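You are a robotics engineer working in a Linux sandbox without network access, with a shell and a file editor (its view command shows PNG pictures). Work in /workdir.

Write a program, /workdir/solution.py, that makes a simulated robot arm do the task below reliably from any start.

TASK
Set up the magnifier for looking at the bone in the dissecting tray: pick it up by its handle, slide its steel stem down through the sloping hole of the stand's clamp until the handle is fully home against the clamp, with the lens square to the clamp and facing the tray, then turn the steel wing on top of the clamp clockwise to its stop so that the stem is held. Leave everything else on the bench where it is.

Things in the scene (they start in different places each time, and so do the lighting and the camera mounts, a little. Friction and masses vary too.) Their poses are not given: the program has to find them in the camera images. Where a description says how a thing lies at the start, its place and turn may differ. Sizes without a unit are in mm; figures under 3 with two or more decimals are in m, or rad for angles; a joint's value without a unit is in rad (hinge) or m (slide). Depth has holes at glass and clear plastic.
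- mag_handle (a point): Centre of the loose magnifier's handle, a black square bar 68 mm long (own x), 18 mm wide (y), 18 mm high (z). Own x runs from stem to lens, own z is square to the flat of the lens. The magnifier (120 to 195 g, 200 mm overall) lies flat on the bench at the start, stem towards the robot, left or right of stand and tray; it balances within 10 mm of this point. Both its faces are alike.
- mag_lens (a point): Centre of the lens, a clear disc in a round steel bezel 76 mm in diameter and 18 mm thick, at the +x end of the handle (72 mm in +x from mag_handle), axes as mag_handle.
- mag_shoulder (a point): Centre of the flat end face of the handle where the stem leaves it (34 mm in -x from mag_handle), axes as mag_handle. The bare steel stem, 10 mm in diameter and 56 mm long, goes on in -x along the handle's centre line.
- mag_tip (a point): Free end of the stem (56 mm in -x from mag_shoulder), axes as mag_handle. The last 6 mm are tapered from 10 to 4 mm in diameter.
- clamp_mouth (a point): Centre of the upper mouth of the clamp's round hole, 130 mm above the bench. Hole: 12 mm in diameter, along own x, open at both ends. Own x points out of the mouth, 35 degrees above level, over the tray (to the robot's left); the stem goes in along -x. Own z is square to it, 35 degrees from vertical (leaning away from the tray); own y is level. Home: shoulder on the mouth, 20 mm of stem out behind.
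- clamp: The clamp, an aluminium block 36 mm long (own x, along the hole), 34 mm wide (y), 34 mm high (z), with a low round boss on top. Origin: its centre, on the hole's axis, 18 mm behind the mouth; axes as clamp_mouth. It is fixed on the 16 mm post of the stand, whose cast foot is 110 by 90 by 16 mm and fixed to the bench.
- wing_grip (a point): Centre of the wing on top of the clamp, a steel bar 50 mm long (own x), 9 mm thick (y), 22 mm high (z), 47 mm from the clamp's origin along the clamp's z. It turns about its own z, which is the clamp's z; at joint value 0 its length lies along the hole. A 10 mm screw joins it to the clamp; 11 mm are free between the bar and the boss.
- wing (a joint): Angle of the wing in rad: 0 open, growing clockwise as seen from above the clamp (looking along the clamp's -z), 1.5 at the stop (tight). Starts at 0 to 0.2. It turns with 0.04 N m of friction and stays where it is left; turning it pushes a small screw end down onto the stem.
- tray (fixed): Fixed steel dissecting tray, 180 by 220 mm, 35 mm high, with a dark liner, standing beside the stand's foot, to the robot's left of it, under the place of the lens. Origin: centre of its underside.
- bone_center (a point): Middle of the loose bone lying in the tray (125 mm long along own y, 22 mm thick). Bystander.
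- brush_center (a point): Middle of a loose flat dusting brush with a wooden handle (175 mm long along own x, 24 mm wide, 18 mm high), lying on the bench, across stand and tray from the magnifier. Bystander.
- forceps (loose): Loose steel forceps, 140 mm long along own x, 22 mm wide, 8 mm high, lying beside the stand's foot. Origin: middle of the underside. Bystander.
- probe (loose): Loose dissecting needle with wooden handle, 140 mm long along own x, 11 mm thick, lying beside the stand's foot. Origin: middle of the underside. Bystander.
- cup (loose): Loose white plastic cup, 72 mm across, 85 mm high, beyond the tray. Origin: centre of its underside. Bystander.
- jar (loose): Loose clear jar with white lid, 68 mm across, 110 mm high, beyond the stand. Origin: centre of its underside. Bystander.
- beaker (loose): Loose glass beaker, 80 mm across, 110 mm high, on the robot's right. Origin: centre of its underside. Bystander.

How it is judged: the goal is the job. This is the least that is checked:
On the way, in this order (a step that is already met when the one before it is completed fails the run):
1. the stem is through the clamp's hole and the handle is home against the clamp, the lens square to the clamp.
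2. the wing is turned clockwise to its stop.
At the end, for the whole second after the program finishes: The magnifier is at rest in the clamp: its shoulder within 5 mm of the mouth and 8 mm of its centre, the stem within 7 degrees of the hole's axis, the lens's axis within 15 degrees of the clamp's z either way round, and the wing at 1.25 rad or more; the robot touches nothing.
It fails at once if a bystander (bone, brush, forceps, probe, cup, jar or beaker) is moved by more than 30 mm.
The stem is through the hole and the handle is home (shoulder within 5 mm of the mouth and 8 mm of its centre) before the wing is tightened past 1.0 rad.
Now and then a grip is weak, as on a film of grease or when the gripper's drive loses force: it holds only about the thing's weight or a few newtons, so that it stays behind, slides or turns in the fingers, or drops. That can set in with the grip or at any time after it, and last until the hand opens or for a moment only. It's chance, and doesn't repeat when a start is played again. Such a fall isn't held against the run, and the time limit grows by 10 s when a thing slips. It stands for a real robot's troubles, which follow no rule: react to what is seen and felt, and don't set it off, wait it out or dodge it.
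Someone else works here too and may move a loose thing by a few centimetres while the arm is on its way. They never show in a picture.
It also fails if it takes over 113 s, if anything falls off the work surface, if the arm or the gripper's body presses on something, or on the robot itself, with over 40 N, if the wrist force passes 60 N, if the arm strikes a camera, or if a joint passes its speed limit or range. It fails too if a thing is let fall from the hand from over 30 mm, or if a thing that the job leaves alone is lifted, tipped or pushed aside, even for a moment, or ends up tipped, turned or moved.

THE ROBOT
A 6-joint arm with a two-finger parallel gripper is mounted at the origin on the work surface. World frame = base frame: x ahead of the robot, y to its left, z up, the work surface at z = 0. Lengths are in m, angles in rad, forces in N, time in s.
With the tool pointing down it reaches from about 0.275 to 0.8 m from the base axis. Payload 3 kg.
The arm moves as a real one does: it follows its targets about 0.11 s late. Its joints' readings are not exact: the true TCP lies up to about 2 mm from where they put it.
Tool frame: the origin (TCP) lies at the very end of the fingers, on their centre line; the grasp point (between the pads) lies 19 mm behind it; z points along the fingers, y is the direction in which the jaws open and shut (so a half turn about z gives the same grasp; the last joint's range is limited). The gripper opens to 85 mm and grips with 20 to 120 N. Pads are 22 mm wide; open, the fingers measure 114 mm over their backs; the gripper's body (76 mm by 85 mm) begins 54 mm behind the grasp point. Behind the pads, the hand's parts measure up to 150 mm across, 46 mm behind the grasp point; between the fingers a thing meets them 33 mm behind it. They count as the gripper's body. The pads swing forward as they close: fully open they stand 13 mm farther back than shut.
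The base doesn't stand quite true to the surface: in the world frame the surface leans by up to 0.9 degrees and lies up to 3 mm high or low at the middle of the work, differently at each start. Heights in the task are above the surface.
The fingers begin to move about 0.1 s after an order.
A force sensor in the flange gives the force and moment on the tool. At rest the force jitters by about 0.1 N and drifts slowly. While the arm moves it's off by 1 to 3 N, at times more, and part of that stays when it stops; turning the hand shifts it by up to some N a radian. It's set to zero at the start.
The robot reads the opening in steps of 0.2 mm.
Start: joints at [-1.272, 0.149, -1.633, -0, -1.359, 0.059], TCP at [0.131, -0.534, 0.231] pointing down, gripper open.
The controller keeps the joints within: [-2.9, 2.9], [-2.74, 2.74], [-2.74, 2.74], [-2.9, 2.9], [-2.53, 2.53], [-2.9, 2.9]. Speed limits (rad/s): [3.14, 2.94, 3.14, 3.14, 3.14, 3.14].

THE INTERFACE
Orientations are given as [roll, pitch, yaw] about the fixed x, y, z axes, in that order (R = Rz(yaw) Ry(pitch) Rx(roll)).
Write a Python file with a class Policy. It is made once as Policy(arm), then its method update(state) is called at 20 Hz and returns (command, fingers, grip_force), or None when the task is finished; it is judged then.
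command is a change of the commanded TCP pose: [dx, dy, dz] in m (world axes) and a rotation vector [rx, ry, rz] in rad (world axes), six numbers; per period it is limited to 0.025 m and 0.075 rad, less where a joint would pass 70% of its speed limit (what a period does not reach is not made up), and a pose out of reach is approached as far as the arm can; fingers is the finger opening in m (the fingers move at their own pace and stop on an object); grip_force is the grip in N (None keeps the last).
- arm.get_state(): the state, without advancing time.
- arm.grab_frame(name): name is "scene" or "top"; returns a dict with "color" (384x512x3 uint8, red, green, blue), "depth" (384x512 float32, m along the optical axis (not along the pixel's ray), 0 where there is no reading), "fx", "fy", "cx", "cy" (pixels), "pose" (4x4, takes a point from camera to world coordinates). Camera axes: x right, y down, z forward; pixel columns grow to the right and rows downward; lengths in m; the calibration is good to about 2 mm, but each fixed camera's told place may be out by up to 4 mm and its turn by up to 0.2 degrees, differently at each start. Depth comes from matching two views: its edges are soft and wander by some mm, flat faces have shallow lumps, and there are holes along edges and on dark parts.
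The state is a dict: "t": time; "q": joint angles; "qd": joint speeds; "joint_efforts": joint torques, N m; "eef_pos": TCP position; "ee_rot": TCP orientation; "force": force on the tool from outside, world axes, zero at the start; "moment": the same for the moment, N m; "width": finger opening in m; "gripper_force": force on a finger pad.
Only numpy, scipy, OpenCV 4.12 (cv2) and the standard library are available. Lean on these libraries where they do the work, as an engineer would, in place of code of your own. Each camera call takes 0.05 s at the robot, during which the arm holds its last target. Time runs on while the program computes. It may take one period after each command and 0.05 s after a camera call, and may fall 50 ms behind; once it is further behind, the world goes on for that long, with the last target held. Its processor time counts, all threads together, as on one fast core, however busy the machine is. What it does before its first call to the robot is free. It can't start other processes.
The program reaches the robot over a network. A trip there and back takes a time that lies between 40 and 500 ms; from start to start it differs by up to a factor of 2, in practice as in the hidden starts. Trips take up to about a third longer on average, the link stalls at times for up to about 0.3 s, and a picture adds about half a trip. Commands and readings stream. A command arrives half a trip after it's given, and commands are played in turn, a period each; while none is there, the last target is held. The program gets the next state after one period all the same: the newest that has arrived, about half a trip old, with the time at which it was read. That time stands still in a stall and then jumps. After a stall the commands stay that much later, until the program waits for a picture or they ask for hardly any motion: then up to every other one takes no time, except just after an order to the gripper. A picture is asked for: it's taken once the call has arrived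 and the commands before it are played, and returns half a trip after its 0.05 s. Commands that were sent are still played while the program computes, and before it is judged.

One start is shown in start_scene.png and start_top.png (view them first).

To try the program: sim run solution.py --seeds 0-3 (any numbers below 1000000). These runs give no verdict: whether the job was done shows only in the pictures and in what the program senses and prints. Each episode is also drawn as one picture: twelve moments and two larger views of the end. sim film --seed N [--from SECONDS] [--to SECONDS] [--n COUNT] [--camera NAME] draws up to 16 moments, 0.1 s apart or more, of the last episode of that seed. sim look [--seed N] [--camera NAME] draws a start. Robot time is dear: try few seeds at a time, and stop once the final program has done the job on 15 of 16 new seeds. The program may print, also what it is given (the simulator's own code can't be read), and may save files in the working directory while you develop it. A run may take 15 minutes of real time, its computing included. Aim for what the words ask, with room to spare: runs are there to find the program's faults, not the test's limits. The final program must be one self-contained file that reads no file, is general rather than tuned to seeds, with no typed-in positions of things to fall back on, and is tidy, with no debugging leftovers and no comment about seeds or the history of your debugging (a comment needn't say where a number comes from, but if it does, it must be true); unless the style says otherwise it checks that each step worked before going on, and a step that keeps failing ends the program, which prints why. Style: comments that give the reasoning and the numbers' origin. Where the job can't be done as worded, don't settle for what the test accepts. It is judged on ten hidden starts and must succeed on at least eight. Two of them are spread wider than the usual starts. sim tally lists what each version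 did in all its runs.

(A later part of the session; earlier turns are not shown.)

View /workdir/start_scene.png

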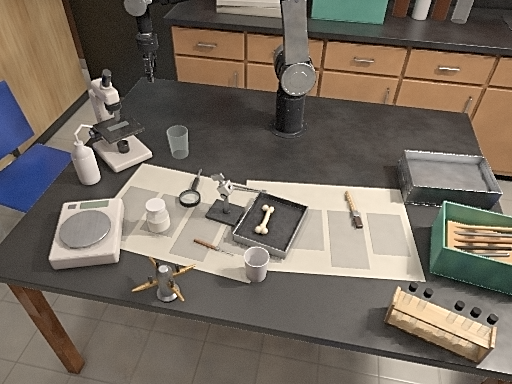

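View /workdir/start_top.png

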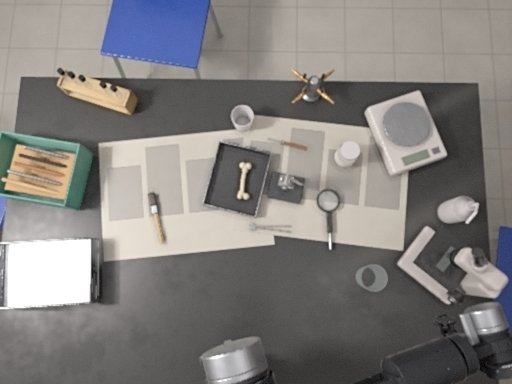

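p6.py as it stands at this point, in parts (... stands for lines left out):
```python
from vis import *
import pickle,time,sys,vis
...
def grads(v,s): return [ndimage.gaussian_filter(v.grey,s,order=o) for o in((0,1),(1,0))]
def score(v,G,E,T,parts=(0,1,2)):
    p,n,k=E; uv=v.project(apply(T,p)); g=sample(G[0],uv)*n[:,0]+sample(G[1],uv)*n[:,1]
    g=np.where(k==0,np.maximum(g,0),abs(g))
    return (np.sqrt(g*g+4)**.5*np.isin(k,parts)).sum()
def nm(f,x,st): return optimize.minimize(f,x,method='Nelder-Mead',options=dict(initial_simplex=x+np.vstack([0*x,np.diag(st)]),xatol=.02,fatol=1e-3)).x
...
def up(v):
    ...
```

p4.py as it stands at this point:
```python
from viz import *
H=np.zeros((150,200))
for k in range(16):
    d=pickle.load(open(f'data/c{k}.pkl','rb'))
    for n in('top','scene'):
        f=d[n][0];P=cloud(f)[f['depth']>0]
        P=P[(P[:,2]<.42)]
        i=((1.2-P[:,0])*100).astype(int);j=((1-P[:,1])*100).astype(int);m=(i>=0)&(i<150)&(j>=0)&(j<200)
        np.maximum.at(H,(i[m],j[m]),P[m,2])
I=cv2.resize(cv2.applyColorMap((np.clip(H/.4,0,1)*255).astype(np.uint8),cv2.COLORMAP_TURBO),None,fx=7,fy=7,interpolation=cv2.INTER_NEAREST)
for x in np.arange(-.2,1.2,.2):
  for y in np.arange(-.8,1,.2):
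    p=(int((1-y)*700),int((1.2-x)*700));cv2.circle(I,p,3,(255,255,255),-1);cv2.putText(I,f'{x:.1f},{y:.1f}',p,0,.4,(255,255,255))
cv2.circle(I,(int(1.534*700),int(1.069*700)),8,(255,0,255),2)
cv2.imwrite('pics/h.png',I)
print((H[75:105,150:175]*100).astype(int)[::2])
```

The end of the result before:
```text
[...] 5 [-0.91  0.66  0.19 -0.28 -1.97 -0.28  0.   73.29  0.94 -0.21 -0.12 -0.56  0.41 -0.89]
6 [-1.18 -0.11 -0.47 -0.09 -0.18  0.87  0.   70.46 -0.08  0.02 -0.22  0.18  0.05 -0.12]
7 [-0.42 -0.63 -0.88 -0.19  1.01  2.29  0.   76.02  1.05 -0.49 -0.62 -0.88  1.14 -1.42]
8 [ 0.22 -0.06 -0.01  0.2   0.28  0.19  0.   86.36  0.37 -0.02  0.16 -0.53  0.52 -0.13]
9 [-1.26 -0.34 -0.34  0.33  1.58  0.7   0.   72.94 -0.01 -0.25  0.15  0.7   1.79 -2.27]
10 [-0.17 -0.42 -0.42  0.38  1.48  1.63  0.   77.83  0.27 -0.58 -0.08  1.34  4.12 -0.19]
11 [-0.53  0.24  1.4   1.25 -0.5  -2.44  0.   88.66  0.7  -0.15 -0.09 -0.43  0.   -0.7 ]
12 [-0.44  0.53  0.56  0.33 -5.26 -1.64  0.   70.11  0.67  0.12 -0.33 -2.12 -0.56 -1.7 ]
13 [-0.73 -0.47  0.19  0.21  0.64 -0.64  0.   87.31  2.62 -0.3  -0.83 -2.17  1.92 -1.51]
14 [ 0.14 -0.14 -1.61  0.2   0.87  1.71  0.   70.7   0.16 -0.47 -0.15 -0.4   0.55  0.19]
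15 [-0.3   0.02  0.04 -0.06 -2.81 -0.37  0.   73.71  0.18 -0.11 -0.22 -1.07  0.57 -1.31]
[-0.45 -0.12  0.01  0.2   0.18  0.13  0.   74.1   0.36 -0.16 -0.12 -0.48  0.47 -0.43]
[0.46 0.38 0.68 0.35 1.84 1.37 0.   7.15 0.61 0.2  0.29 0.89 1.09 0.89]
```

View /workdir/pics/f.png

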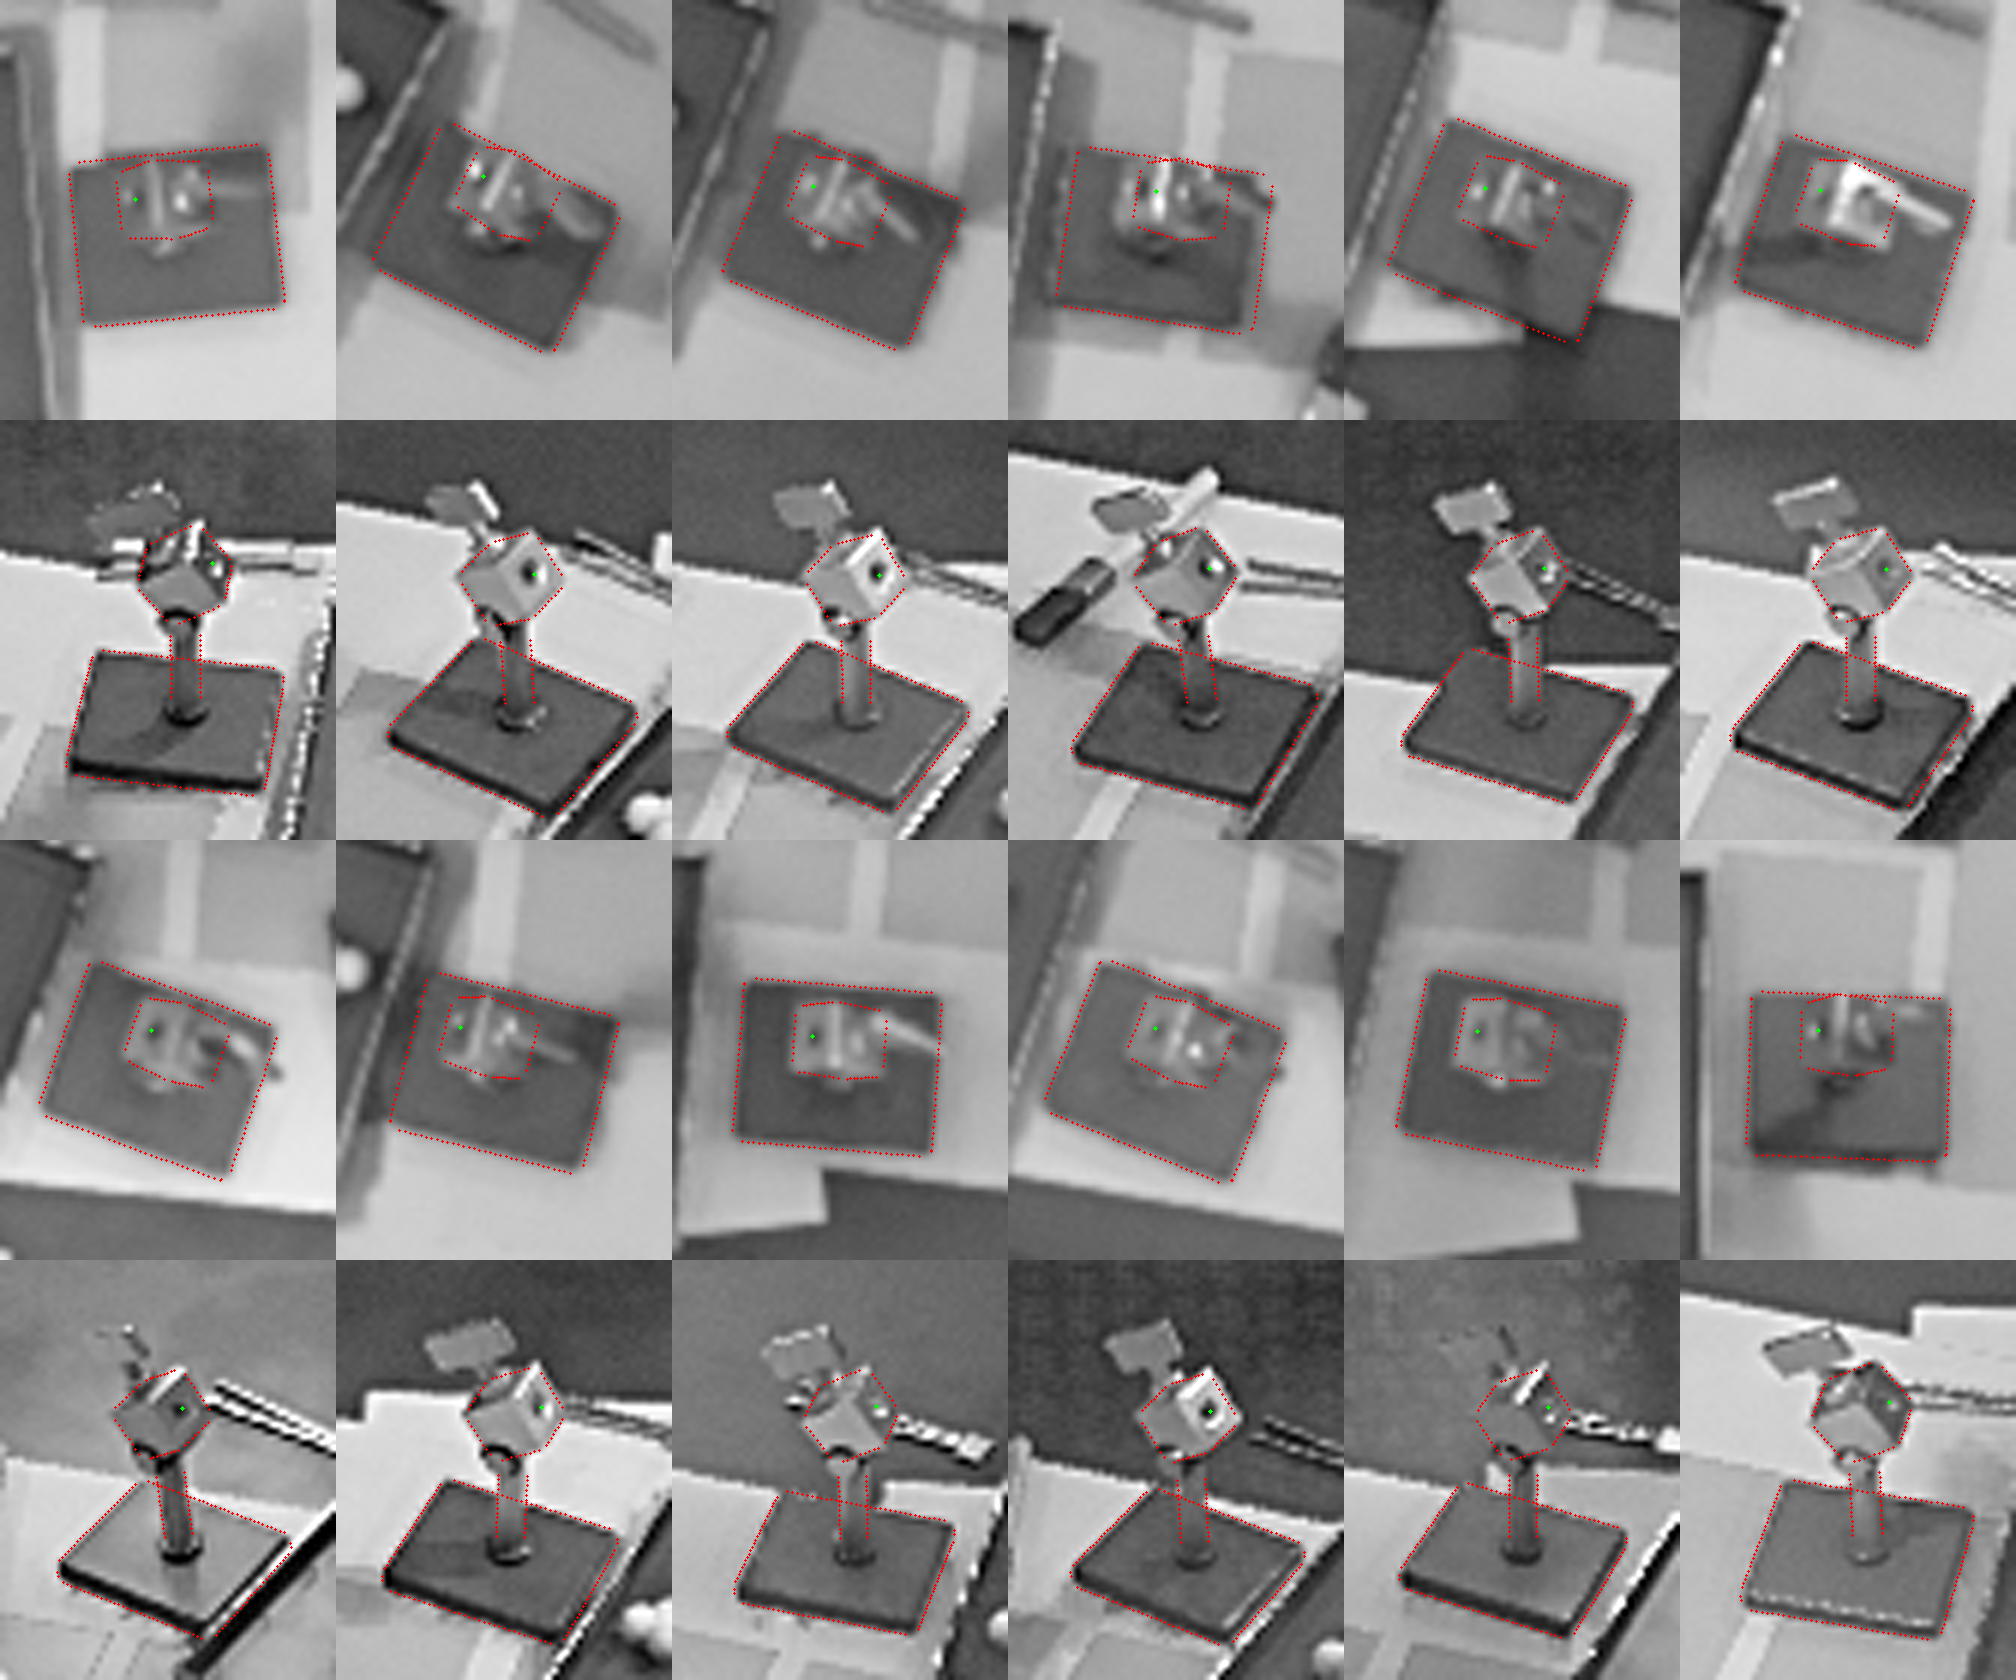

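```bash
cd /workdir; cat > solution.py <<'E'
"""Put the magnifier into the stand's clamp and tighten the wing.

The stem's taper finds the hole only from within 4 mm, and the cameras may be
out by twice that. So the held magnifier is measured just in front of the clamp
with the same two cameras that measured the stand, and their errors cancel. The
mark for this is the lens, which leaves a crisp disc without depth readings.
The last millimetre is left to the force sensor.

Poses are 4x4 matrices, lengths are in m. "As seen" means in the world as the
cameras tell it, which lies Policy.offset away from the world the arm moves in.
"""
import itertools
from collections import deque, namedtuple

import cv2
import numpy as np
from scipy import ndimage, optimize
from scipy.spatial.transform import Rotation, Slerp

X, Y, Z = np.eye(3)
MM = 0.001
PERIOD = 0.05

# Sizes given in the task. The magnifier's own frame has its origin in the
# centre of the lens here, the clamp's in the centre of the mouth.
HANDLE_X, SHOULDER_X, STEM = -72 * MM, -106 * MM, 56 * MM
HANDLE_SIDE = 18 * MM
FOOT = np.array([110, 90, 16]) * MM
BLOCK = np.array([36, 34, 34]) * MM
POST_RADIUS = 8 * MM
MOUTH_HEIGHT, SLOPE = 130 * MM, np.radians(35)
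WING_AT = np.array([-18, 0, 47]) * MM
WING_THICKNESS, WING_START, WING_STOP = 9 * MM, 0.1, 1.5   # starts at 0 to 0.2

# Sizes the task leaves out, measured in the camera pictures.
GLASS_RADIUS = 32.7 * MM
GLASS_LEVELS = (9 * MM, 5 * MM)   # the bezel's top and the glass inside it
FOOT_BEVEL, BLOCK_BEVEL = 3 * MM, 2 * MM
POST_X = 4.6 * MM                 # post and block stand off centre, towards the tray

# The fingertips end 2 mm short of the handle's underside. Gripping 6 mm towards
# the lens leaves about 13 mm between knuckles and wing when the handle is home.
GRIP_AT = np.array([HANDLE_X + 6 * MM, 0, -7 * MM])
GRIP_FORCE, LIGHT_GRIP = 60, 20
OPENING = 42 * MM
# The wing's top corner is 181 mm high, and the stem of the tilted magnifier
# hangs 55 mm below the fingers.
CRUISE_HEIGHT = 0.28
# A contact is answered about 0.5 s late and the arm gives way at about 10 N/mm
# (both measured), so each mm/s of approach costs some 5 N.
CREEP = 3 * MM
# Static friction holds the arm against a contact until its target has gone
# back by about 7 mm (measured).
BREAK_FREE = 12 * MM
ATTEMPTS = 5


class Setback(Exception):
    """A step went wrong in a way that another attempt may mend."""


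class Failure(Exception):
    """The job cannot be finished."""


# ------------------------------------------------------------------ geometry

def unit(v):
    return v / np.linalg.norm(v, axis=-1, keepdims=True)


def pose(position=(0, 0, 0), rotvec=(0, 0, 0)):
    T = np.eye(4)
    T[:3, :3] = Rotation.from_rotvec(rotvec).as_matrix()
    T[:3, 3] = position
    return T


def pose_on(origin, normal, yaw):
    """The pose whose z is the normal and whose x heads along yaw."""
    T = pose(origin)
    y = unit(np.cross(normal, [np.cos(yaw), np.sin(yaw), 0]))
    T[:3, :3] = np.c_[np.cross(y, normal), y, normal]
    return T


def apply(T, points):
    return points @ T[:3, :3].T + T[:3, 3]


def rotation_between(a, b):
    """Rotation vector, in world axes, that turns pose a into pose b."""
    return Rotation.from_matrix(b[:3, :3] @ a[:3, :3].T).as_rotvec()


def bearing(v):
    return np.arctan2(v[1], v[0])


def wrist_angle(hand):
    """Roughly the last joint's angle for a hand that points downwards."""
    return (bearing(hand[:, 3]) - bearing(hand[:, 0]) + np.pi) % (2 * np.pi) - np.pi


def grid(*axes):
    return np.array(list(itertools.product(*axes)), float)


def span(reach, step):
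    return np.arange(-reach, reach + step / 2, step)


inv = np.linalg.inv
FACE_DOWN = pose(rotvec=np.pi * X)   # the hand points against a thing's z
BLOCK_ON_FOOT = pose([POST_X, 0, MOUTH_HEIGHT - BLOCK[0] / 2 * np.sin(SLOPE)], -SLOPE * Y)
MOUTH_ON_FOOT = BLOCK_ON_FOOT @ pose(BLOCK[0] / 2 * X)


# ---------------------------------------------------------------- perception

class View:
    """One picture and its camera's geometry."""

    def __init__(self, frame):
        self.depth = frame["depth"]
        self.hole = self.depth == 0
        self.grey = frame["color"].mean(axis=2, dtype=np.float32)
        self.focal = np.array([frame["fx"], frame["fy"]])
        self.centre = np.array([frame["cx"], frame["cy"]])
        self.axes, self.origin = frame["pose"][:3, :3], frame["pose"][:3, 3]

    def project(self, points):
        local = (points - self.origin) @ self.axes
        return local[..., :2] / local[..., 2:] * self.focal + self.centre

    def rays(self, uv):
        return (uv - self.centre) / self.focal @ self.axes[:, :2].T + self.axes[:, 2]

    def on_plane(self, uv, point, normal):
        rays = self.rays(uv)
        return self.origin + rays * ((point - self.origin) @ normal / (rays @ normal))[..., None]

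    def depth_of(self, point):
        return (point - self.origin) @ self.axes[:, 2]

    def cloud(self):
        """World point of every pixel, NaN where there is no reading."""
        uv = np.dstack(np.indices(self.depth.shape)[::-1])
        return self.origin + self.rays(uv) * np.where(self.hole, np.nan, self.depth)[..., None]


def sample(image, uv):
    return ndimage.map_coordinates(image, [uv[..., 1], uv[..., 0]], order=1, mode="nearest")


def skew_axes(views, point):
    """Calibration errors make the two cameras' rays to a point pass each other.

    The point is taken to lie midway. This gives, per view, the direction from
    there to its ray; the distance along it is called the skew.
    """
    if len(views) < 2:
        return [np.zeros(3)]
    across = unit(np.cross(point - views[0].origin, point - views[1].origin))
    return [across, -across]


def within_reach(point):
    return point[0] > 0 and 0.25 < np.hypot(*point[:2]) < 0.87


def bench_normal(views):
    """The bench's lean, from a plane fit that sheds the things lying on it."""
    slopes = []
    for view in views:
        p = view.cloud()[::2, ::2].reshape(-1, 3)
        p = p[(abs(p - [0.53, 0, 0]) < [0.28, 0.5, 0.03]).all(axis=1)]
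        design, keep = np.c_[p[:, :2], np.ones(len(p))], slice(None)
        for tolerance in np.array([15, 10, 8, 8, 8]) * MM:
            plane = np.linalg.lstsq(design[keep], p[keep, 2], rcond=None)[0]
            keep = abs(design @ plane - p[:, 2]) < tolerance
        slopes.append(plane[:2])
    return unit(np.r_[-np.mean(slopes, axis=0), 1])


def box_outline(view, centre, size, bevel):
    """Points along a bevelled box's silhouette, and their outward picture normals."""
    signs = grid(*[(-1, 1)] * 3)
    corners = apply(centre, np.vstack([signs * (size / 2 - bevel * (1 - a)) for a in (X, Y, Z)]))
    uv = view.project(corners)
    hull = cv2.convexHull(uv.astype(np.float32), returnPoints=False)[:, 0]
    points, normals = [], []
    for i, j in zip(hull, np.roll(hull, -1)):
        count = int(np.linalg.norm(corners[j] - corners[i]) / (3 * MM))   # a pixel is 3 mm
        if count >= 3:
            du, dv = unit(uv[j] - uv[i])
            points.append(np.linspace(corners[i], corners[j], count + 1)[1:-1])
            normals.append(np.tile([dv, -du], (count - 1, 1)))
    return np.vstack(points), np.vstack(normals)


def post_outline(view, foot):
    """The same for the stretch of the post that is free of collar and knob."""
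    axis = apply(foot, np.linspace([POST_X, 0, 28 * MM], [POST_X, 0, 75 * MM], 14))
    side = POST_RADIUS * unit(np.cross(Z, axis[0] - view.origin))
    du, dv = unit(view.project(axis[-1]) - view.project(axis[0]))
    return np.vstack([axis + side, axis - side]), np.tile([dv, -du], (2 * len(axis), 1))


class StandEdges:
    """Rates poses of the stand by the grey steps along its outlines in one view."""

    def __init__(self, view, blur, with_post):
        self.view, self.with_post = view, with_post
        self.gradient = [ndimage.gaussian_filter(view.grey, blur, order=o) for o in ((0, 1), (1, 0))]

    def near(self, foot):
        """Lay out the outlines for poses close to this one."""
        parts = [box_outline(self.view, foot @ pose(FOOT[2] / 2 * Z), FOOT, FOOT_BEVEL),
                 box_outline(self.view, foot @ BLOCK_ON_FOOT, BLOCK, BLOCK_BEVEL)]
        if self.with_post:
            parts.append(post_outline(self.view, foot))
        points, self.normals = map(np.vstack, zip(*parts))
        self.points = apply(inv(foot), points)
        self.of_foot = np.arange(len(points)) < len(parts[0][0])
        return self

    def score(self, foot, shifts):
        uv = self.view.project(apply(foot, self.points) + shifts[..., None, :])
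        step = sum(sample(g, uv) * n for g, n in zip(self.gradient, self.normals.T))
        # The foot is darker than the paper; bare metal may go either way. The
        # root keeps a few glints from outvoting a long, faint edge.
        step = np.where(self.of_foot, np.maximum(step, 0), step)
        return ((step ** 2 + 4) ** 0.25).mean(axis=-1)

    def best(self, foot, shifts):
        scores = self.near(foot).score(foot, shifts)
        return scores.max(), pose(shifts[scores.argmax()]) @ foot


def find_stand(views, up, skew):
    """Pose of the underside of the stand's foot, as seen. skew may be None."""
    top, scene = views
    # Depth only proposes places: a patch the size of block and wing that stands
    # alone at their height (its blurred top reads 140 to 180 mm).
    cloud = top.cloud()
    tall = cloud[..., 2] > 0.11
    labels, _ = ndimage.label(ndimage.binary_closing(tall), np.ones((3, 3)))
    coarse, found = StandEdges(top, 1.2, False), []
    for label, box in enumerate(ndimage.find_objects(labels), 1):
        patch = cloud[box][(labels[box] == label) & tall[box]]
        if 40 < len(patch) < 400 and 0.13 < np.percentile(patch[:, 2], 95) < 0.19:
            place = np.median(patch, axis=0) * [1, 1, 0]
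            if within_reach(place):
                shifts = grid(span(9, 3), span(9, 3), [0]) * MM
                # The task has the mouth facing the robot's left.
                found += [coarse.best(pose_on(place, up, yaw), shifts)
                          for yaw in np.radians(90 + span(69, 3))]
    if not found:
        raise Failure("the stand is not to be seen")
    foot = max(found, key=lambda f: f[0])[1]

    # The scene camera sees post and block from the side and is not misled by
    # the tray's shadow, so it fixes a ray; the top camera then picks the place on it.
    edges = StandEdges(top, 0.7, False), StandEdges(scene, 0.7, True)
    foot = edges[1].best(foot, grid(span(24, 1.5), span(24, 1.5), [0]) * MM)[1]
    ray = unit(foot[:3, 3] - scene.origin)
    axes = skew_axes(views, foot[:3, 3])
    skews = span(9, 0.5) * MM if skew is None else skew + span(2, 0.5) * MM
    steps = grid(span(27, 1.5) * MM, skews)
    scores = edges[0].near(foot).score(foot, steps @ [ray, 2 * axes[0]])
    along, skew = steps[scores.argmax()]
    foot = pose(along * ray + skew * axes[0]) @ foot

    def moved(x):   # mm, mm, mm, degrees
        return foot @ pose(x[:3] * MM, np.radians(x[3]) * Z)

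    def cost(x):
        return -sum(e.score(moved(x), (skew + x[4] * MM) * a) for e, a in zip(edges, axes))

    for _ in range(2):
        for e in edges:
            e.near(foot)
        fit = optimize.minimize(cost, np.zeros(5), method="Nelder-Mead", options=dict(
            initial_simplex=np.eye(6, 5, -1), xatol=0.05, fatol=1e-3))
        foot, skew = moved(fit.x), skew + fit.x[4] * MM
    # A picture without any edges would score 1.4 per view.
    if -fit.fun < 2 * 2.2:
        raise Failure("the stand's outline does not fit the pictures")
    return foot


Lens = namedtuple("Lens", "pose skew views cover")
# Readings further than this from the lens's depth are not of its bezel.
BEZEL_DEPTH = 70 * MM


def beyond_glass(view, uv, lens):
    """How far outside the visible glass a pixel's ray passes (negative: inside)."""
    normal = lens[:3, 2]
    centres = [lens[:3, 3] + level * normal for level in GLASS_LEVELS]
    return np.max([np.linalg.norm(view.on_plane(uv, c, normal) - c, axis=-1)
                   for c in centres], axis=0) - GLASS_RADIUS


def match_lens(view, guess, reach):
    """Search one view for the lens within reach of a guess.

    Returns its centre pixel, the points where the hole in the depth picture
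    borders on the bezel, and how many of those a whole rim would have; or None.
    """
    depth = view.depth_of(guess[:3, 3])
    half, margin = (int(np.ceil(size * view.focal[0] / depth)) for size in (42 * MM, reach))
    exact = view.project(guess[:3, 3])
    centre = np.round(exact)
    side = 2 * (half + margin) + 1
    window = cv2.getRectSubPix(view.depth, (side, side), tuple(centre))
    hole = window == 0
    bezel = abs(window - depth) < BEZEL_DEPTH
    solid = window > depth - BEZEL_DEPTH   # what is in front may hide the glass

    uv = np.dstack(np.mgrid[-half:half + 1, -half:half + 1][::-1]) + centre
    glass = beyond_glass(view, uv, guess) < 0
    core = ndimage.binary_erosion(glass)
    ring = ndimage.binary_dilation(glass, iterations=2) & ~glass
    if not core.any():
        return None

    def share(image, mask):
        return cv2.matchTemplate(np.float32(image), np.float32(mask), cv2.TM_CCORR) / mask.sum()

    score = share(bezel, ring) - 5 * share(solid, core)
    if score.max() < 0.1:
        return None
    found = exact + np.unravel_index(score.argmax(), score.shape)[::-1] - margin

    # High above the bench the bezel is fringed with holes of its own. Only
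    # borders that have the hole on their inner side can be the glass's rim.
    rim = []
    for du, dv in ((1, 0), (-1, 0), (0, 1), (0, -1)):
        inner = np.argwhere(hole & np.roll(bezel, (-dv, -du), (0, 1)))[:, ::-1]
        border = inner + [du / 2, dv / 2] + centre - half - margin
        rim.append(border[(border - found) @ [du, dv] > 0])
    rim = np.vstack(rim)
    rim = rim[np.linalg.norm(rim - found, axis=1) < half]
    return found, rim, 2 * (glass.any(axis=0).sum() + glass.any(axis=1).sum())


def fit_lens(views, guess, reach, roll_spread, skew=0.0):
    """Centre and tilt of the lens near a guess, or None if it is not there.

    One view cannot tell the distance, so the lens then stays in the guess's
    plane and the given skew is used. roll_spread is in degrees.
    """
    axes = dict(zip(views, skew_axes(views, guess[:3, 3])))
    matches = {v: m for v in views if (m := match_lens(v, pose(skew * axes[v]) @ guess, reach))}

    def placed(x, view=None):   # mm, mm, mm, degrees of roll and pitch, mm of skew
        lens = guess @ pose(x[:3] * MM, np.radians([x[3], x[4], 0]))
        return lens if view is None else pose((skew + x[5] * MM) * axes[view]) @ lens

    def misses(x, view):        # pixels by which each rim point lies outside the model
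        lens, rim = placed(x, view), matches[view][1]
        gap, right, down = beyond_glass(view, rim + np.eye(3, 2, -1)[:, None], lens)
        return gap / np.maximum(np.hypot(right - gap, down - gap), 1 * MM)

    def centre_errors(x):
        return np.concatenate([v.project(placed(x, v)[:3, 3]) - m[0]
                               for v, m in matches.items()] + [x / spread])

    def rim_errors(x, limit):
        # A reading inside the glass cannot be; a hole outside it is common.
        miss = np.concatenate([misses(x, v) for v in matches])
        return np.r_[np.where(miss < 0, miss, limit * np.tanh(miss / limit)), x / spread]

    while matches:
        both = len(matches) == 2
        spread = np.array([100, 100, 100 if both else 0.3, roll_spread, 60, 30 if both else 0.3])
        x = optimize.least_squares(centre_errors, np.zeros(6)).x
        for limit in (2, 1, 0.5):
            x = optimize.least_squares(rim_errors, x, args=(limit,), loss="soft_l1", ftol=1e-4).x
        # The share of the rim that was met; a reading inside the glass counts against.
        cover = {v: ((abs(misses(x, v)) < 0.6).sum() - 3 * (misses(x, v) < -1).sum()) / m[2]
                 for v, m in matches.items()}
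        worst = min(cover, key=cover.get)
        if cover[worst] > 0.3 and abs(skew + x[5] * MM) < 10 * MM:
            return Lens(placed(x), skew + x[5] * MM, list(matches), sum(cover.values()))
        del matches[worst]
    return None


def handle_bearing(views, lens):
    """Turn the lens's pose about its axis until the handle lies along its -x.

    On paper the black handle shows in the top picture; on the dark bench or in
    the tray the ridge that it makes in the depth pictures has to do.
    """
    heights = [view.cloud() @ lens[:3, 2] for view in views]
    turns = np.radians(np.arange(0, 360, 0.5))
    spin = Rotation.from_rotvec(np.outer(turns, Z)).as_matrix().transpose(0, 2, 1)

    def strip(view, image, x_from, x_to, y, z):
        line = np.linspace([x_from, y, z], [x_to, y, z], 16) * MM
        return sample(image, view.project(apply(lens, line @ spin)))

    top = views[0]
    shade = np.log(top.grey + 10)
    steps = [strip(top, shade, -102, -46, 14 * s, 4) - strip(top, shade, -102, -46, 4 * s, 4)
             for s in (-1, 1)]
    score = sum(np.clip(step, -0.5, 0.7).mean(axis=1) for step in steps)
    score += 2 * np.clip(np.minimum(*steps), -0.5, 0.7).mean(axis=1)
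    for view, height in zip(views, heights):
        left, middle, right = (strip(view, height, -135, -50, y, 5) for y in (-24, 0, 24))
        ridge = np.nan_to_num(middle - np.maximum(left, right))
        score += np.clip(ridge / (15 * MM), -0.5, 1).mean(axis=1)
    score = ndimage.gaussian_filter1d(score, 2, mode="wrap")
    return lens @ pose(rotvec=turns[score.argmax()] * Z), score.max()


def find_magnifier(views, up, skew):
    """The magnifier wherever it lies, as seen, or None.

    Beaker and jar leave holes in the depth too, but not of the lens's size and
    shape in both views.
    """
    top = views[0]
    cloud = top.cloud()
    labels, count = ndimage.label(ndimage.binary_opening(top.hole, np.ones((7, 7))))
    lenses = []
    for label in 1 + np.flatnonzero(np.bincount(labels.ravel())[1:] > 120):
        blob = labels == label
        around = cloud[ndimage.binary_dilation(blob, iterations=3) & ~top.hole]
        height = np.median(around[:, 2])
        centre = top.on_plane(np.array(ndimage.center_of_mass(blob))[::-1], height * Z, Z)
        if blob.sum() < 700 and abs(height) < 0.12 and within_reach(centre):
            lens = fit_lens(views, pose_on(centre, up, 0), 35 * MM, 60, skew)
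            if lens and top in lens.views and lens.cover > 0.7:
                lenses.append(lens)
    if not lenses:
        return None
    lens = max(lenses, key=lambda lens: lens.cover)
    centre, normal = lens.pose[:3, 3], lens.pose[:3, 2]
    if len(lens.views) < 2 or normal @ up > np.cos(np.radians(3)):
        normal = up
    in_top = pose_on(centre + lens.skew * skew_axes(views, centre)[0], normal, 0)
    magnifier, _ = handle_bearing(views, in_top)
    magnifier[:3, 3] = centre
    return lens._replace(pose=magnifier)


# -------------------------------------------------------------------- motion

def finger_setback(opening):
    """How far behind the TCP the fingertips stand at an opening.

    They swing on an arc; 57 mm is the radius that gives the task's 13 mm when
    fully open, if the links stand straight at an opening of 10 mm.
    """
    radius = 57 * MM
    return radius - np.sqrt(radius ** 2 - (opening / 2 - 5 * MM) ** 2)


class Robot:
    """Motions, as generators that yield once per control period."""

    def __init__(self, arm):
        self.arm = arm
        self.states = deque([arm.get_state()] * 3, maxlen=6)
        self.target = self.hand
        self.opening, self.grip_force = OPENING, GRIP_FORCE
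        self.watch = None   # called every period while set; may raise Setback

    @property
    def state(self):
        return self.states[-1]

    @property
    def hand(self):
        turn = Rotation.from_euler("xyz", self.state["ee_rot"])
        return pose(self.state["eef_pos"], turn.as_rotvec())

    @property
    def stalled(self):
        return self.state["t"] == self.states[-2]["t"]

    def felt(self, key, count=2):
        return np.mean([state[key] for state in list(self.states)[-count:]], axis=0)

    def look(self):
        """The top and the scene view, and the hand's pose while they were taken."""
        views, places = [], []
        for name in ("top", "scene"):
            views.append(View(self.arm.grab_frame(name)))
            self.states.append(self.arm.get_state())
            places.append(self.state["eef_pos"])
        hand = self.hand
        hand[:3, 3] = np.mean(places, axis=0)
        return views, hand

    def step(self, target):
        self.target = target
        yield
        if self.watch:
            self.watch()

    def wait(self, seconds, until=lambda: False):
        for _ in range(round(seconds / PERIOD)):
            if until():
                return True
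            yield from self.step(self.target)
        return False

    def move(self, *waypoints, speed=0.3, turn_rate=1.0):
        """Go through the waypoints, with corners, start and stop rounded over 0.5 s."""
        path = [self.target]
        for goal in waypoints:
            start = path[-1]
            twist = (wrist_angle(goal) - wrist_angle(start)
                     - bearing(goal[:, 3]) + bearing(start[:, 3]))
            if abs(twist) > 2.5:   # the short way round might cross the last joint's limit
                path.append(pose((goal - start)[:3, 3] / 2) @ start @ pose(rotvec=twist / 2 * Z))
            path.append(goal)
        places = np.array(path)[:, :3, 3]
        turns = Rotation.from_matrix(np.array(path)[:, :3, :3])
        durations = np.maximum(np.linalg.norm(np.diff(places, axis=0), axis=1) / speed,
                               (turns[1:] * turns[:-1].inv()).magnitude() / turn_rate)
        knots = np.r_[0, np.cumsum(np.maximum(durations, PERIOD))]
        window = np.hanning(12)[1:-1]
        times = np.clip(np.arange(-8, knots[-1] / PERIOD + 10) * PERIOD, 0, knots[-1])
        columns = [times] + [np.interp(times, knots, axis) for axis in places.T]
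        smooth = np.transpose([np.convolve(c, window / window.sum(), "valid") for c in columns])
        rotvecs = Slerp(knots, turns)(np.clip(smooth[:, 0], 0, knots[-1])).as_rotvec()
        for place, rotvec in zip(smooth[:, 1:], rotvecs):
            yield from self.step(pose(place, rotvec))

    def arrived(self):
        return (np.linalg.norm((self.hand - self.target)[:3, 3]) < 1.2 * MM
                and np.linalg.norm(rotation_between(self.hand, self.target)) < 0.006)

    def go(self, *waypoints, **pace):
        """Move, and make sure of arriving: what the controller clips is not made up."""
        yield from self.move(*waypoints, **pace)
        for _ in range(2):
            if (yield from self.wait(2.0, self.arrived)):
                return
            rest, self.target = self.hand, waypoints[-1]
            yield from self.rebase(rest)
            yield from self.move(waypoints[-1], speed=0.05, turn_rate=0.5)
        if not (yield from self.wait(2.0, self.arrived)):
            raise Failure("the arm does not get to where it is sent")

    def rebase(self, rest):
        self.sent = self.target = rest
        yield

    def travel(self, *waypoints, **pace):
        """Rise, cross above everything on the bench, and come down on the waypoints."""
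        def overhead(T):
            T = T.copy()
            T[2, 3] = CRUISE_HEIGHT
            # The arm cannot stretch as far up here as it can at the bench.
            T[:2, 3] *= min(1, 0.72 / np.hypot(*T[:2, 3]))
            return T
        yield from self.go(overhead(self.target), overhead(waypoints[0]), *waypoints, **pace)

    def parking(self):
        """A pose on the arm's present side that hides nothing from the cameras."""
        side = np.copysign(0.9, self.target[1, 3])
        place = [0.36 * np.cos(side), 0.36 * np.sin(side), CRUISE_HEIGHT]
        return pose_on(place, Z, side / 2) @ FACE_DOWN

    def descend(self, legs, threshold):
        """Advance along the fingers by (distance, speed) legs; True on contact."""
        zero, ahead = self.felt("force", 6), self.target[:3, 2]
        strides = [np.full(n, distance / n) for distance, speed in legs
                   if (n := round(distance / speed / PERIOD)) > 0]
        # The idle strides at the end wait for the readings to catch up.
        for stride in np.concatenate(strides + [np.zeros(12)]):
            yield from self.step(pose(stride * ahead) @ self.target)
            while self.stalled:
                yield from self.step(self.target)
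            if (zero - self.felt("force")) @ ahead > threshold:
                return True
        return False

    def close(self, force):
        """Grip; returns the width at which the fingers came to rest."""
        before = self.state["width"]
        self.opening, self.grip_force = 0.0, force

        def resting():
            widths = [state["width"] for state in self.states]
            return (np.ptp(widths) < 0.3 * MM and widths[-1] < before - 2 * MM
                    and self.state["t"] - self.states[0]["t"] > 0.2)
        yield from self.wait(2.0, resting)
        return self.state["width"]

    def open(self, opening=OPENING):
        self.watch, self.opening = None, opening
        if not (yield from self.wait(2.5, lambda: self.state["width"] > opening - 3 * MM)):
            raise Failure("the fingers do not open")

    def yield_to(self, force, dead_band):
        """One period's shift that gives way to a force.

        At 10 N/mm and 0.5 s of delay, 0.2 mm/s per N stays short of the 0.31 at
        which the loop would swing.
        """
        size = np.linalg.norm(force)
        return force / max(size, 1e-6) * np.clip(size - dead_band, 0, 15) * 0.2 * MM * PERIOD


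# ------------------------------------------------------------------- the job

class Policy(Robot):

    def __init__(self, arm):
        super().__init__(arm)
        self.sent = self.target
        self.offset = np.zeros(3)   # world as seen minus the arm's world
        self.skew = 0.0
        self.bench_touched = False
        self.hold = None            # the magnifier's pose in the hand, while it is held
        self.steps = self.job()

    def update(self, state):
        self.states.append(state)
        try:
            next(self.steps)
        except StopIteration:
            return None
        except Failure as reason:
            print(f"Giving up: {reason}.")
            return None
        command = np.r_[(self.target - self.sent)[:3, 3], rotation_between(self.sent, self.target)]
        self.sent = self.target
        return command, self.opening, self.grip_force

    def report(self, text):
        print(f"{self.state['t']:5.1f} s: {text}")

    @property
    def mouth(self):
        return pose(-self.offset) @ self.foot @ MOUTH_ON_FOOT

    def hand_for(self, depth):
        """The hand's pose that has the stem's tip this deep in the hole."""
        return self.mouth @ pose((STEM - SHOULDER_X - depth) * X) @ inv(self.hold)

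    def job(self):
        lying = self.survey()
        yield from self.mount(lying)
        yield from self.tighten()
        gap = self.gap_at_shoulder()
        if gap is None or gap > 4 * MM:
            raise Failure("the magnifier did not stay home while the wing was turned")
        self.report(f"done, shoulder seen {gap / MM:.1f} mm from the mouth")

    def survey(self):
        """Find bench, magnifier and stand while the arm is still out of the way."""
        for remaining in (2, 1, 0):
            views, _ = self.look()
            self.up = bench_normal(views)
            try:
                lying = find_magnifier(views, self.up, 0.0)
                if lying is None:
                    raise Failure("the magnifier is not to be seen")
                self.skew = lying.skew
                self.foot = find_stand(views, self.up, self.skew if len(lying.views) == 2 else None)
                break
            except Failure:
                if not remaining:
                    raise
        # The bench is within 3 mm of z = 0 half way out, which is better than
        # the cameras can tell until the fingers have touched it.
        self.offset[2] = (self.foot[:3, 3] - 0.55 * X) @ self.up
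        return lying

    def mount(self, lying):
        """Get the handle home, starting afresh from what is seen after each setback."""
        gap = None
        # Swinging in first keeps the hand clear of whatever stands at the bench's side.
        yield from self.move(self.parking())
        for _ in range(ATTEMPTS):
            try:
                if gap is None:
                    lying = lying or (yield from self.search())
                    yield from self.pick(lying)
                    yield from self.insert()
                else:
                    yield from self.push_again(gap)
            except Setback as reason:
                self.report(reason)
                yield from self.recover()
            lying = gap = None
            if self.at_clamp:
                gap = self.gap_at_shoulder()
                if gap is not None and gap < 3 * MM:
                    return
                self.report("the handle is not home")
        raise Failure(f"the magnifier is still not in place after {ATTEMPTS} attempts")

    def search(self):
        yield from self.travel(self.parking())
        for _ in range(3):
            if lying := find_magnifier(self.look()[0], self.up, self.skew):
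                return lying
        raise Failure("the magnifier is not to be seen")

    # -- picking up

    def grasp_for(self, magnifier):
        """Choose between the two grasps, half a turn apart, by the last joint's range."""
        grip = pose(GRIP_AT) @ FACE_DOWN
        if abs(wrist_angle(magnifier @ grip)) > 2.6:   # the joint ends at 2.9
            grip = grip @ pose(rotvec=np.pi * Z)
        return grip

    def pick(self, lying):
        self.at_clamp = False
        seen = lying.pose
        magnifier = pose(-self.offset) @ seen
        propped = (seen - self.foot)[:3, 3] @ self.up - HANDLE_SIDE / 2
        if not self.bench_touched or len(lying.views) < 2:
            magnifier = pose(-propped * self.up) @ magnifier
        grip = self.grasp_for(magnifier)
        grasp = magnifier @ grip
        self.opening, self.grip_force = OPENING, GRIP_FORCE
        hover = 26 * MM   # 10 mm above the handle
        yield from self.travel(grasp @ pose(-0.1 * Z), grasp @ pose(-hover * Z))

        # Someone may have moved it meanwhile. The wrist mostly hides it from
        # above now, and the hand does so from the scene camera unless the lens
        # lies on that camera's side.
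        views, _ = self.look()
        lens = fit_lens(views, seen, 15 * MM, 1, lying.skew)
        in_view = len(lying.views) == 2 and unit(views[1].origin - seen[:3, 3]) @ seen[:3, 0] > 0.2
        if np.linalg.norm((lens.pose - seen)[:3, 3]) > 5 * MM if lens else in_view:
            raise Setback("the magnifier has been moved")

        # Feel for the bench on both sides of the handle: its height is known
        # only to about 6 mm, a third of the handle's.
        expected = 2 * MM + finger_setback(OPENING)
        legs = [(hover + expected - 7 * MM, 2 * CREEP), (15 * MM, CREEP)]
        if (yield from self.descend(legs, 4)):
            early = expected - apply(inv(grasp), self.hand[:3, 3])[2]
            if early > 10 * MM:
                raise Setback("a finger has landed on something")
            grasp = grasp @ pose(-early * Z)
            if not self.bench_touched:
                self.offset[2] -= early
                self.bench_touched = True
        yield from self.go(grasp @ pose((expected - BREAK_FREE) * Z), grasp, speed=0.03)

        self.hold, self.rest = inv(grip), grasp
        yield from self.grip_handle()
        # Lift only a little at first, so that a bad grip ends without a fall.
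        lift = 22 * MM * self.up
        yield from self.go(pose(lift) @ grasp, speed=0.05)
        lens = fit_lens(self.look()[0], pose(lift) @ seen, 15 * MM, 1, lying.skew)
        if lens:
            moved = inv(pose(lift) @ seen) @ lens.pose
            if np.hypot(moved[0, 3], moved[2, 3]) > 8 * MM or abs(moved[0, 2]) > np.radians(4):
                raise Setback("the magnifier slipped as it was lifted")
        elif in_view:
            raise Setback("the magnifier did not come up with the hand")

    def grip_handle(self):
        width = yield from self.close(GRIP_FORCE)
        if abs(width - HANDLE_SIDE) > 3 * MM:
            raise Setback(f"the fingers closed on {width / MM:.0f} mm, not on the handle")
        self.watch = self.check_grip
        self.check_grip()

    def check_grip(self):
        if self.state["width"] < HANDLE_SIDE - 5 * MM:
            raise Setback("the handle has left the fingers")
        if max(state["gripper_force"] for state in self.states) < GRIP_FORCE / 3:
            raise Setback("the grip is weak")

    # -- inserting

    def measure_hold(self):
        """Update the magnifier's pose in the hand from a look at the lens."""
        for _ in range(2):
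            views, hand = self.look()
            lens = fit_lens(views, pose(self.offset) @ hand @ self.hold, 35 * MM, 0.3, self.skew)
            if lens and len(lens.views) == 2:
                break
        else:
            raise Setback("the lens is not where the hand should hold it")
        # The jaws centre the handle, so an error across them is the cameras'.
        across = hand[:3, 1]
        self.offset += across * (across @ ((lens.pose - hand)[:3, 3] - self.offset))
        hold = inv(hand) @ pose(-self.offset) @ lens.pose
        pitch = np.arcsin(hold[2, 0])   # positive: the lens droops
        # Beyond these limits the hand would come near the wing, or the pads
        # near the handle's edge.
        slide = inv(hold)[:3, 3] - GRIP_AT
        if not (-0.2 < pitch < 0.09 and -7 * MM < slide[0] < 20 * MM and abs(slide[2]) < 8 * MM):
            raise Setback("the magnifier has shifted in the fingers")
        self.hold = hold

    def insert(self):
        look_from = -20 * MM
        yield from self.travel(self.hand_for(-50 * MM), self.hand_for(look_from),
                               speed=0.22, turn_rate=0.9)
        self.at_clamp = True
        # The taper catches within 4 mm, so this pattern covers 7 mm all round.
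        ring = [5 * MM * np.array([0, np.sin(a), np.cos(a)]) for a in np.radians([0, 180, 60, 240, 120, 300])]
        for aim in [np.zeros(3)] + ring:
            self.measure_hold()
            yield from self.go(pose(self.mouth[:3, :3] @ aim) @ self.hand_for(-5 * MM), speed=0.04)
            depth = yield from self.push()
            if depth > 12 * MM:
                yield from self.finish_push(depth)
                return
            self.report(f"the tip met the clamp at a depth of {depth / MM:.1f} mm")
            yield from self.go(self.hand_for(look_from), speed=0.04)
        raise Failure("the stem does not find the hole")

    def depth(self, hand):
        return (self.hand_for(0) - hand)[:3, 3] @ self.mouth[:3, 0]

    def push(self):
        """Feed the stem along the hole, giving way sideways; returns the depth reached."""
        out = self.mouth[:3, 0]
        zero, blocked = self.felt("force", 6), 0
        for _ in range(round(25 / PERIOD)):
            force = self.felt("force") - zero
            resistance = force @ out
            sent = self.depth(self.target)
            if sent > 12 * MM:
                self.watch = None   # the clamp carries the stem from here on
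            # Slowly where tip and shoulder arrive, and never on against 8 N.
            speed = 3 * CREEP if 8 * MM < sent < STEM - 4 * MM else 1.2 * CREEP
            speed *= np.clip((8 - resistance) / 5, 0, 1) * (sent < STEM + 7 * MM)
            blocked = blocked + 1 if speed < CREEP / 4 else 0
            if blocked * PERIOD > 0.8:
                break
            shift = self.yield_to(force - resistance * out, 2) - speed * PERIOD * out
            yield from self.step(pose(shift * (not self.stalled)) @ self.target)
        self.pressing = resistance > 4
        return self.depth(self.hand)

    def finish_push(self, depth):
        self.report(f"stem {depth / MM:.1f} mm in, {'' if self.pressing else 'not '}pressing")
        # The hole has guided the hand to where the clamp really is.
        error = (self.hand - self.hand_for(depth))[:3, 3]
        self.offset -= self.mouth[:3, 1] * (error @ self.mouth[:3, 1])
        self.target = self.hand
        yield from self.let_go()

    def let_go(self):
        """Open and rise to above the wing, from where the lens is in plain view."""
        yield from self.open()
        self.hold = None
        above = self.wing_grasp(WING_START) @ pose(-32 * MM * Z)
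        rise = self.mouth[:3, 2] * ((above - self.target)[:3, 3] @ self.mouth[:3, 2])
        yield from self.go(pose(max(rise @ self.mouth[:3, 2], 0) * self.mouth[:3, 2]) @ self.target,
                           above, speed=0.12)

    def gap_at_shoulder(self):
        """How far the magnifier in the clamp is from home; None if it is not in it."""
        mouth = self.foot @ MOUTH_ON_FOOT
        for _ in range(2):
            views, _ = self.look()
            for gap in (0, 30 * MM):
                lens = fit_lens(views, mouth @ pose((gap - SHOULDER_X) * X), 30 * MM, 20, self.skew)
                if lens and len(lens.views) == 2:
                    self.clamped = lens.pose
                    return apply(inv(mouth) @ lens.pose, SHOULDER_X * X)[0]
        return None

    def push_again(self, gap):
        """Take a new grip on the magnifier where it sticks in the clamp."""
        grip = pose(GRIP_AT) @ FACE_DOWN
        grasp = pose(-self.offset) @ self.clamped @ grip
        yield from self.go(grasp @ pose(-70 * MM * Z), grasp, speed=0.08)
        self.hold = inv(grip)
        yield from self.close(GRIP_FORCE)
        yield from self.finish_push((yield from self.push()))

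    def recover(self):
        """Get the hand empty and clear, without letting the magnifier fall."""
        self.watch = None
        yield from self.wait(0.3)
        if self.at_clamp and self.hold is not None and self.state["width"] > 3 * MM:
            yield from self.move(pose(40 * MM * self.mouth[:3, 0]) @ self.target, speed=0.08)
            self.at_clamp = False
        if self.hold is not None and self.state["width"] > 3 * MM:
            yield from self.put_back()
        yield from self.open()
        self.hold = None
        yield from self.move(self.target @ pose(-50 * MM * Z), speed=0.12)

    def put_back(self):
        """Set the magnifier down where it came from.

        One end may hang up to 110 mm low; in a light grip it swings level
        when that end meets the bench.
        """
        away = inv(self.rest) @ self.target
        if np.linalg.norm(away[:2, 3]) > 5 * MM or away[2, 3] < -0.11:
            yield from self.travel(self.rest @ pose(-0.11 * Z), speed=0.22, turn_rate=0.9)
        height = -(inv(self.rest) @ self.target)[2, 3]
        self.grip_force = LIGHT_GRIP
        slow = min(height, 12 * MM)
        if height > 2 * MM and self.state["width"] > 3 * MM:
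            yield from self.descend([(height - slow, 35 * MM), (slow - 1 * MM, 2 * CREEP)], 15)

    # -- tightening

    def wing_grasp(self, angle):
        # The fingertips stop 3 mm short of the bar's lower edge.
        return self.mouth @ pose(WING_AT - 8 * MM * Z, -angle * Z) @ FACE_DOWN

    def wing_angle(self, hand):
        return -bearing((inv(self.mouth) @ hand)[:, 0])

    def tighten(self):
        angle = WING_START
        for _ in range(ATTEMPTS):
            yield from self.go(self.wing_grasp(angle), speed=0.06)
            # Closing on the wing lines it up with the pads.
            width = yield from self.close(LIGHT_GRIP)
            stopped = abs(width - WING_THICKNESS) < 2.5 * MM and (yield from self.turn_wing())
            angle = self.wing_angle(self.hand)
            lag = max(self.state["width"] - WING_THICKNESS, 0) / (22 * MM)   # the pads' width
            self.target = self.hand
            yield from self.open()
            if stopped:
                self.report(f"wing at its stop, hand at {angle:.2f} rad")
                yield from self.go(self.target @ pose(-70 * MM * Z), speed=0.12)
                return
            self.report(f"the wing did not follow the hand, at {angle:.2f} rad")
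            angle = np.clip(angle - np.arctan(lag), WING_START, WING_STOP - 0.2)
        yield from self.go(self.target @ pose(-70 * MM * Z), speed=0.12)
        raise Failure("the wing does not go to its stop")

    def turn_wing(self):
        """Turn clockwise until the stop is felt; False if the wing stays behind."""
        axis = self.mouth[:3, 2]
        for _ in range(round(15 / PERIOD)):
            pass
E
cat > t1.py <<'E'
from solution import *
import pickle,time,glob
np.set_printoptions(precision=1,suppress=True,linewidth=200)
for k in range(16):
  d=pickle.load(open(f'data/c{k}.pkl','rb'))
  for i in range(2):
    vs=[View(d[n][i]) for n in('top','scene')]
    t=time.time();up=bench_normal(vs);m=find_magnifier(vs,up,0.);t1=time.time()
    f=find_stand(vs,up,m.skew if i else None);t2=time.time()
    print(k,m.pose[:3,3]*1e3,'%.1f'%np.degrees(bearing(m.pose[:,0])),'sk %.1f'%(m.skew*1e3),len(m.views),'%.2f'%m.cover,'|',(f@MOUTH_ON_FOOT)[:3,3]*1e3,'%.1f'%np.degrees(bearing(f[:,0])),'prop %.1f'%(((m.pose-f)[:3,3]@up-.009)*1e3),'t %.2f %.2f'%(t1-t,t2-t1))
E
OMP_NUM_THREADS=1 python3 t1.py
```

```text
0 [497.6 386.4  -0.3] 8.5 sk 1.7 2 1.97 | [539.8 -15.4 123.4] 90.4 prop -3.3 t 0.14 0.24
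0 [497.5 386.3  -0.2] 8.5 sk 1.6 2 1.97 | [539.6 -15.4 123.4] 90.4 prop -3.3 t 0.13 0.21
1 [ 530.2 -437.4    5.1] -26.0 sk -2.0 2 1.96 | [ 571.6 -128.6  133.2] 70.1 prop -3.7 t 0.13 0.23
1 [ 530.2 -437.4    5.1] -26.0 sk -2.0 2 1.96 | [ 571.6 -128.5  133.2] 70.1 prop -3.7 t 0.14 0.21
2 [ 569.6 -256.2    7.3] -21.0 sk -0.6 2 2.03 | [536.9 -51.4 133.5] 68.8 prop -3.5 t 0.15 0.24
2 [ 569.6 -256.2    7.3] -21.0 sk -0.6 2 2.00 | [537.  -51.2 133.7] 68.8 prop -3.9 t 0.13 0.21
3 [635.9 298.7   3.7] 28.5 sk -1.7 2 1.97 | [ 595.  -224.3  123.6] 81.8 prop 0.0 t 0.14 0.24
3 [635.9 298.7   3.8] 28.0 sk -1.7 2 1.95 | [ 596.1 -220.5  125.1] 81.7 prop -1.3 t 0.13 0.15
4 [632.1 327.3  13.5] 12.0 sk -2.7 2 1.99 | [447.1 -73.9 131.6] 74.0 prop -2.9 t 0.14 0.18
4 [632.1 327.3  13.5] 12.0 sk -2.7 2 1.96 | [447.  -73.9 131.7] 74.0 prop -3.1 t 0.15 0.16
5 [ 632.1 -191.3    5.1] 17.5 sk 1.9 2 1.94 | [546.2 -25.1 127.5] 72.7 prop -3.8 t 0.13 0.25
5 [ 632.1 -191.3    5.1] 18.0 sk 1.9 2 1.93 | [546.1 -25.2 127.5] 72.7 prop -3.8 t 0.13 0.16
6 [566.8 403.6  -1.3] 31.0 sk 1.5 2 1.96 | [ 470.6 -224.   124.8] 69.3 prop -1.4 t 0.14 0.25
6 [566.8 403.6  -1.3] 31.0 sk 1.6 2 1.94 | [ 470.5 -223.9  125.3] 69.8 prop -2.5 t 0.12 0.22
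7 [ 515.4 -232.1    2.6] 21.0 sk 1.4 2 2.02 | [527.6  17.6 129.7] 75.9 prop -3.0 t 0.14 0.25
7 [ 515.4 -231.9    2.7] 20.5 sk 1.4 2 1.97 | [527.6  17.4 129.7] 75.8 prop -3.0 t 0.14 0.21
8 [604.4 210.3  -2.4] -14.0 sk -0.7 2 1.94 | [469.6 -91.6 123.2] 86.8 prop -3.0 t 0.13 0.25
8 [604.4 210.3  -2.4] -14.5 sk -0.7 2 1.97 | [469.7 -91.5 123.1] 86.8 prop -2.8 t 0.13 0.16
9 [587.3 292.1   4. ] 23.0 sk -1.7 2 1.95 | [ 476.9 -186.1  127.1] 72.3 prop -4.2 t 0.15 0.24
9 [587.4 292.2   4. ] 22.5 sk -1.7 2 1.93 | [ 476.9 -186.3  127.1] 72.3 prop -4.7 t 0.17 0.22
10 [ 611.6 -233.7    7.8] 4.0 sk 0.6 2 1.98 | [479.9 -51.2 134.6] 77.6 prop -4.5 t 0.15 0.18
10 [ 611.6 -233.7    7.7] 4.0 sk 0.6 2 1.95 | [479.9 -51.1 134.7] 77.7 prop -4.7 t 0.14 0.15
11 [621.3 243.7   4.6] 1.0 sk -0.9 2 2.01 | [601.8 -63.8 130.1] 88.4 prop -3.4 t 0.14 0.18
11 [621.3 243.7   4.6] 1.5 sk -0.9 2 1.99 | [601.8 -63.7 130.2] 88.5 prop -3.4 t 0.13 0.16
12 [472.  352.9   5.7] 17.5 sk -2.0 2 1.94 | [438.6 -22.1 124.6] 69.8 prop -2.4 t 0.15 0.24
12 [472.  352.9   5.7] 17.5 sk -2.0 2 1.90 | [438.8 -21.9 124.7] 69.6 prop -2.4 t 0.15 0.16
13 [ 513.1 -377.7   10.9] 8.5 sk -1.2 2 2.00 | [ 588.3 -169.4  134.4] 86.4 prop -4.4 t 0.15 0.25
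13 [ 513.1 -377.7   10.9] 8.5 sk -1.2 2 2.01 | [ 588.3 -169.4  134.5] 86.4 prop -4.4 t 0.14 0.23
14 [526.2 186.7  14. ] -26.0 sk -1.2 2 1.95 | [ 538.7 -140.4  138.3] 71.1 prop -2.3 t 0.14 0.24
14 [526.2 186.7  14. ] -26.0 sk -1.2 2 1.95 | [ 538.7 -140.5  138.2] 71.0 prop -2.3 t 0.13 0.21
15 [ 485.  -304.9   12.7] 4.5 sk 0.1 2 1.98 | [631.7 -62.9 141.9] 73.6 prop -8.2 t 0.13 0.24
15 [ 485.  -304.8   12.7] 5.0 sk 0.1 2 1.95 | [627.3 -71.2 136.3] 73.8 prop -2.3 t 0.14 0.21
```

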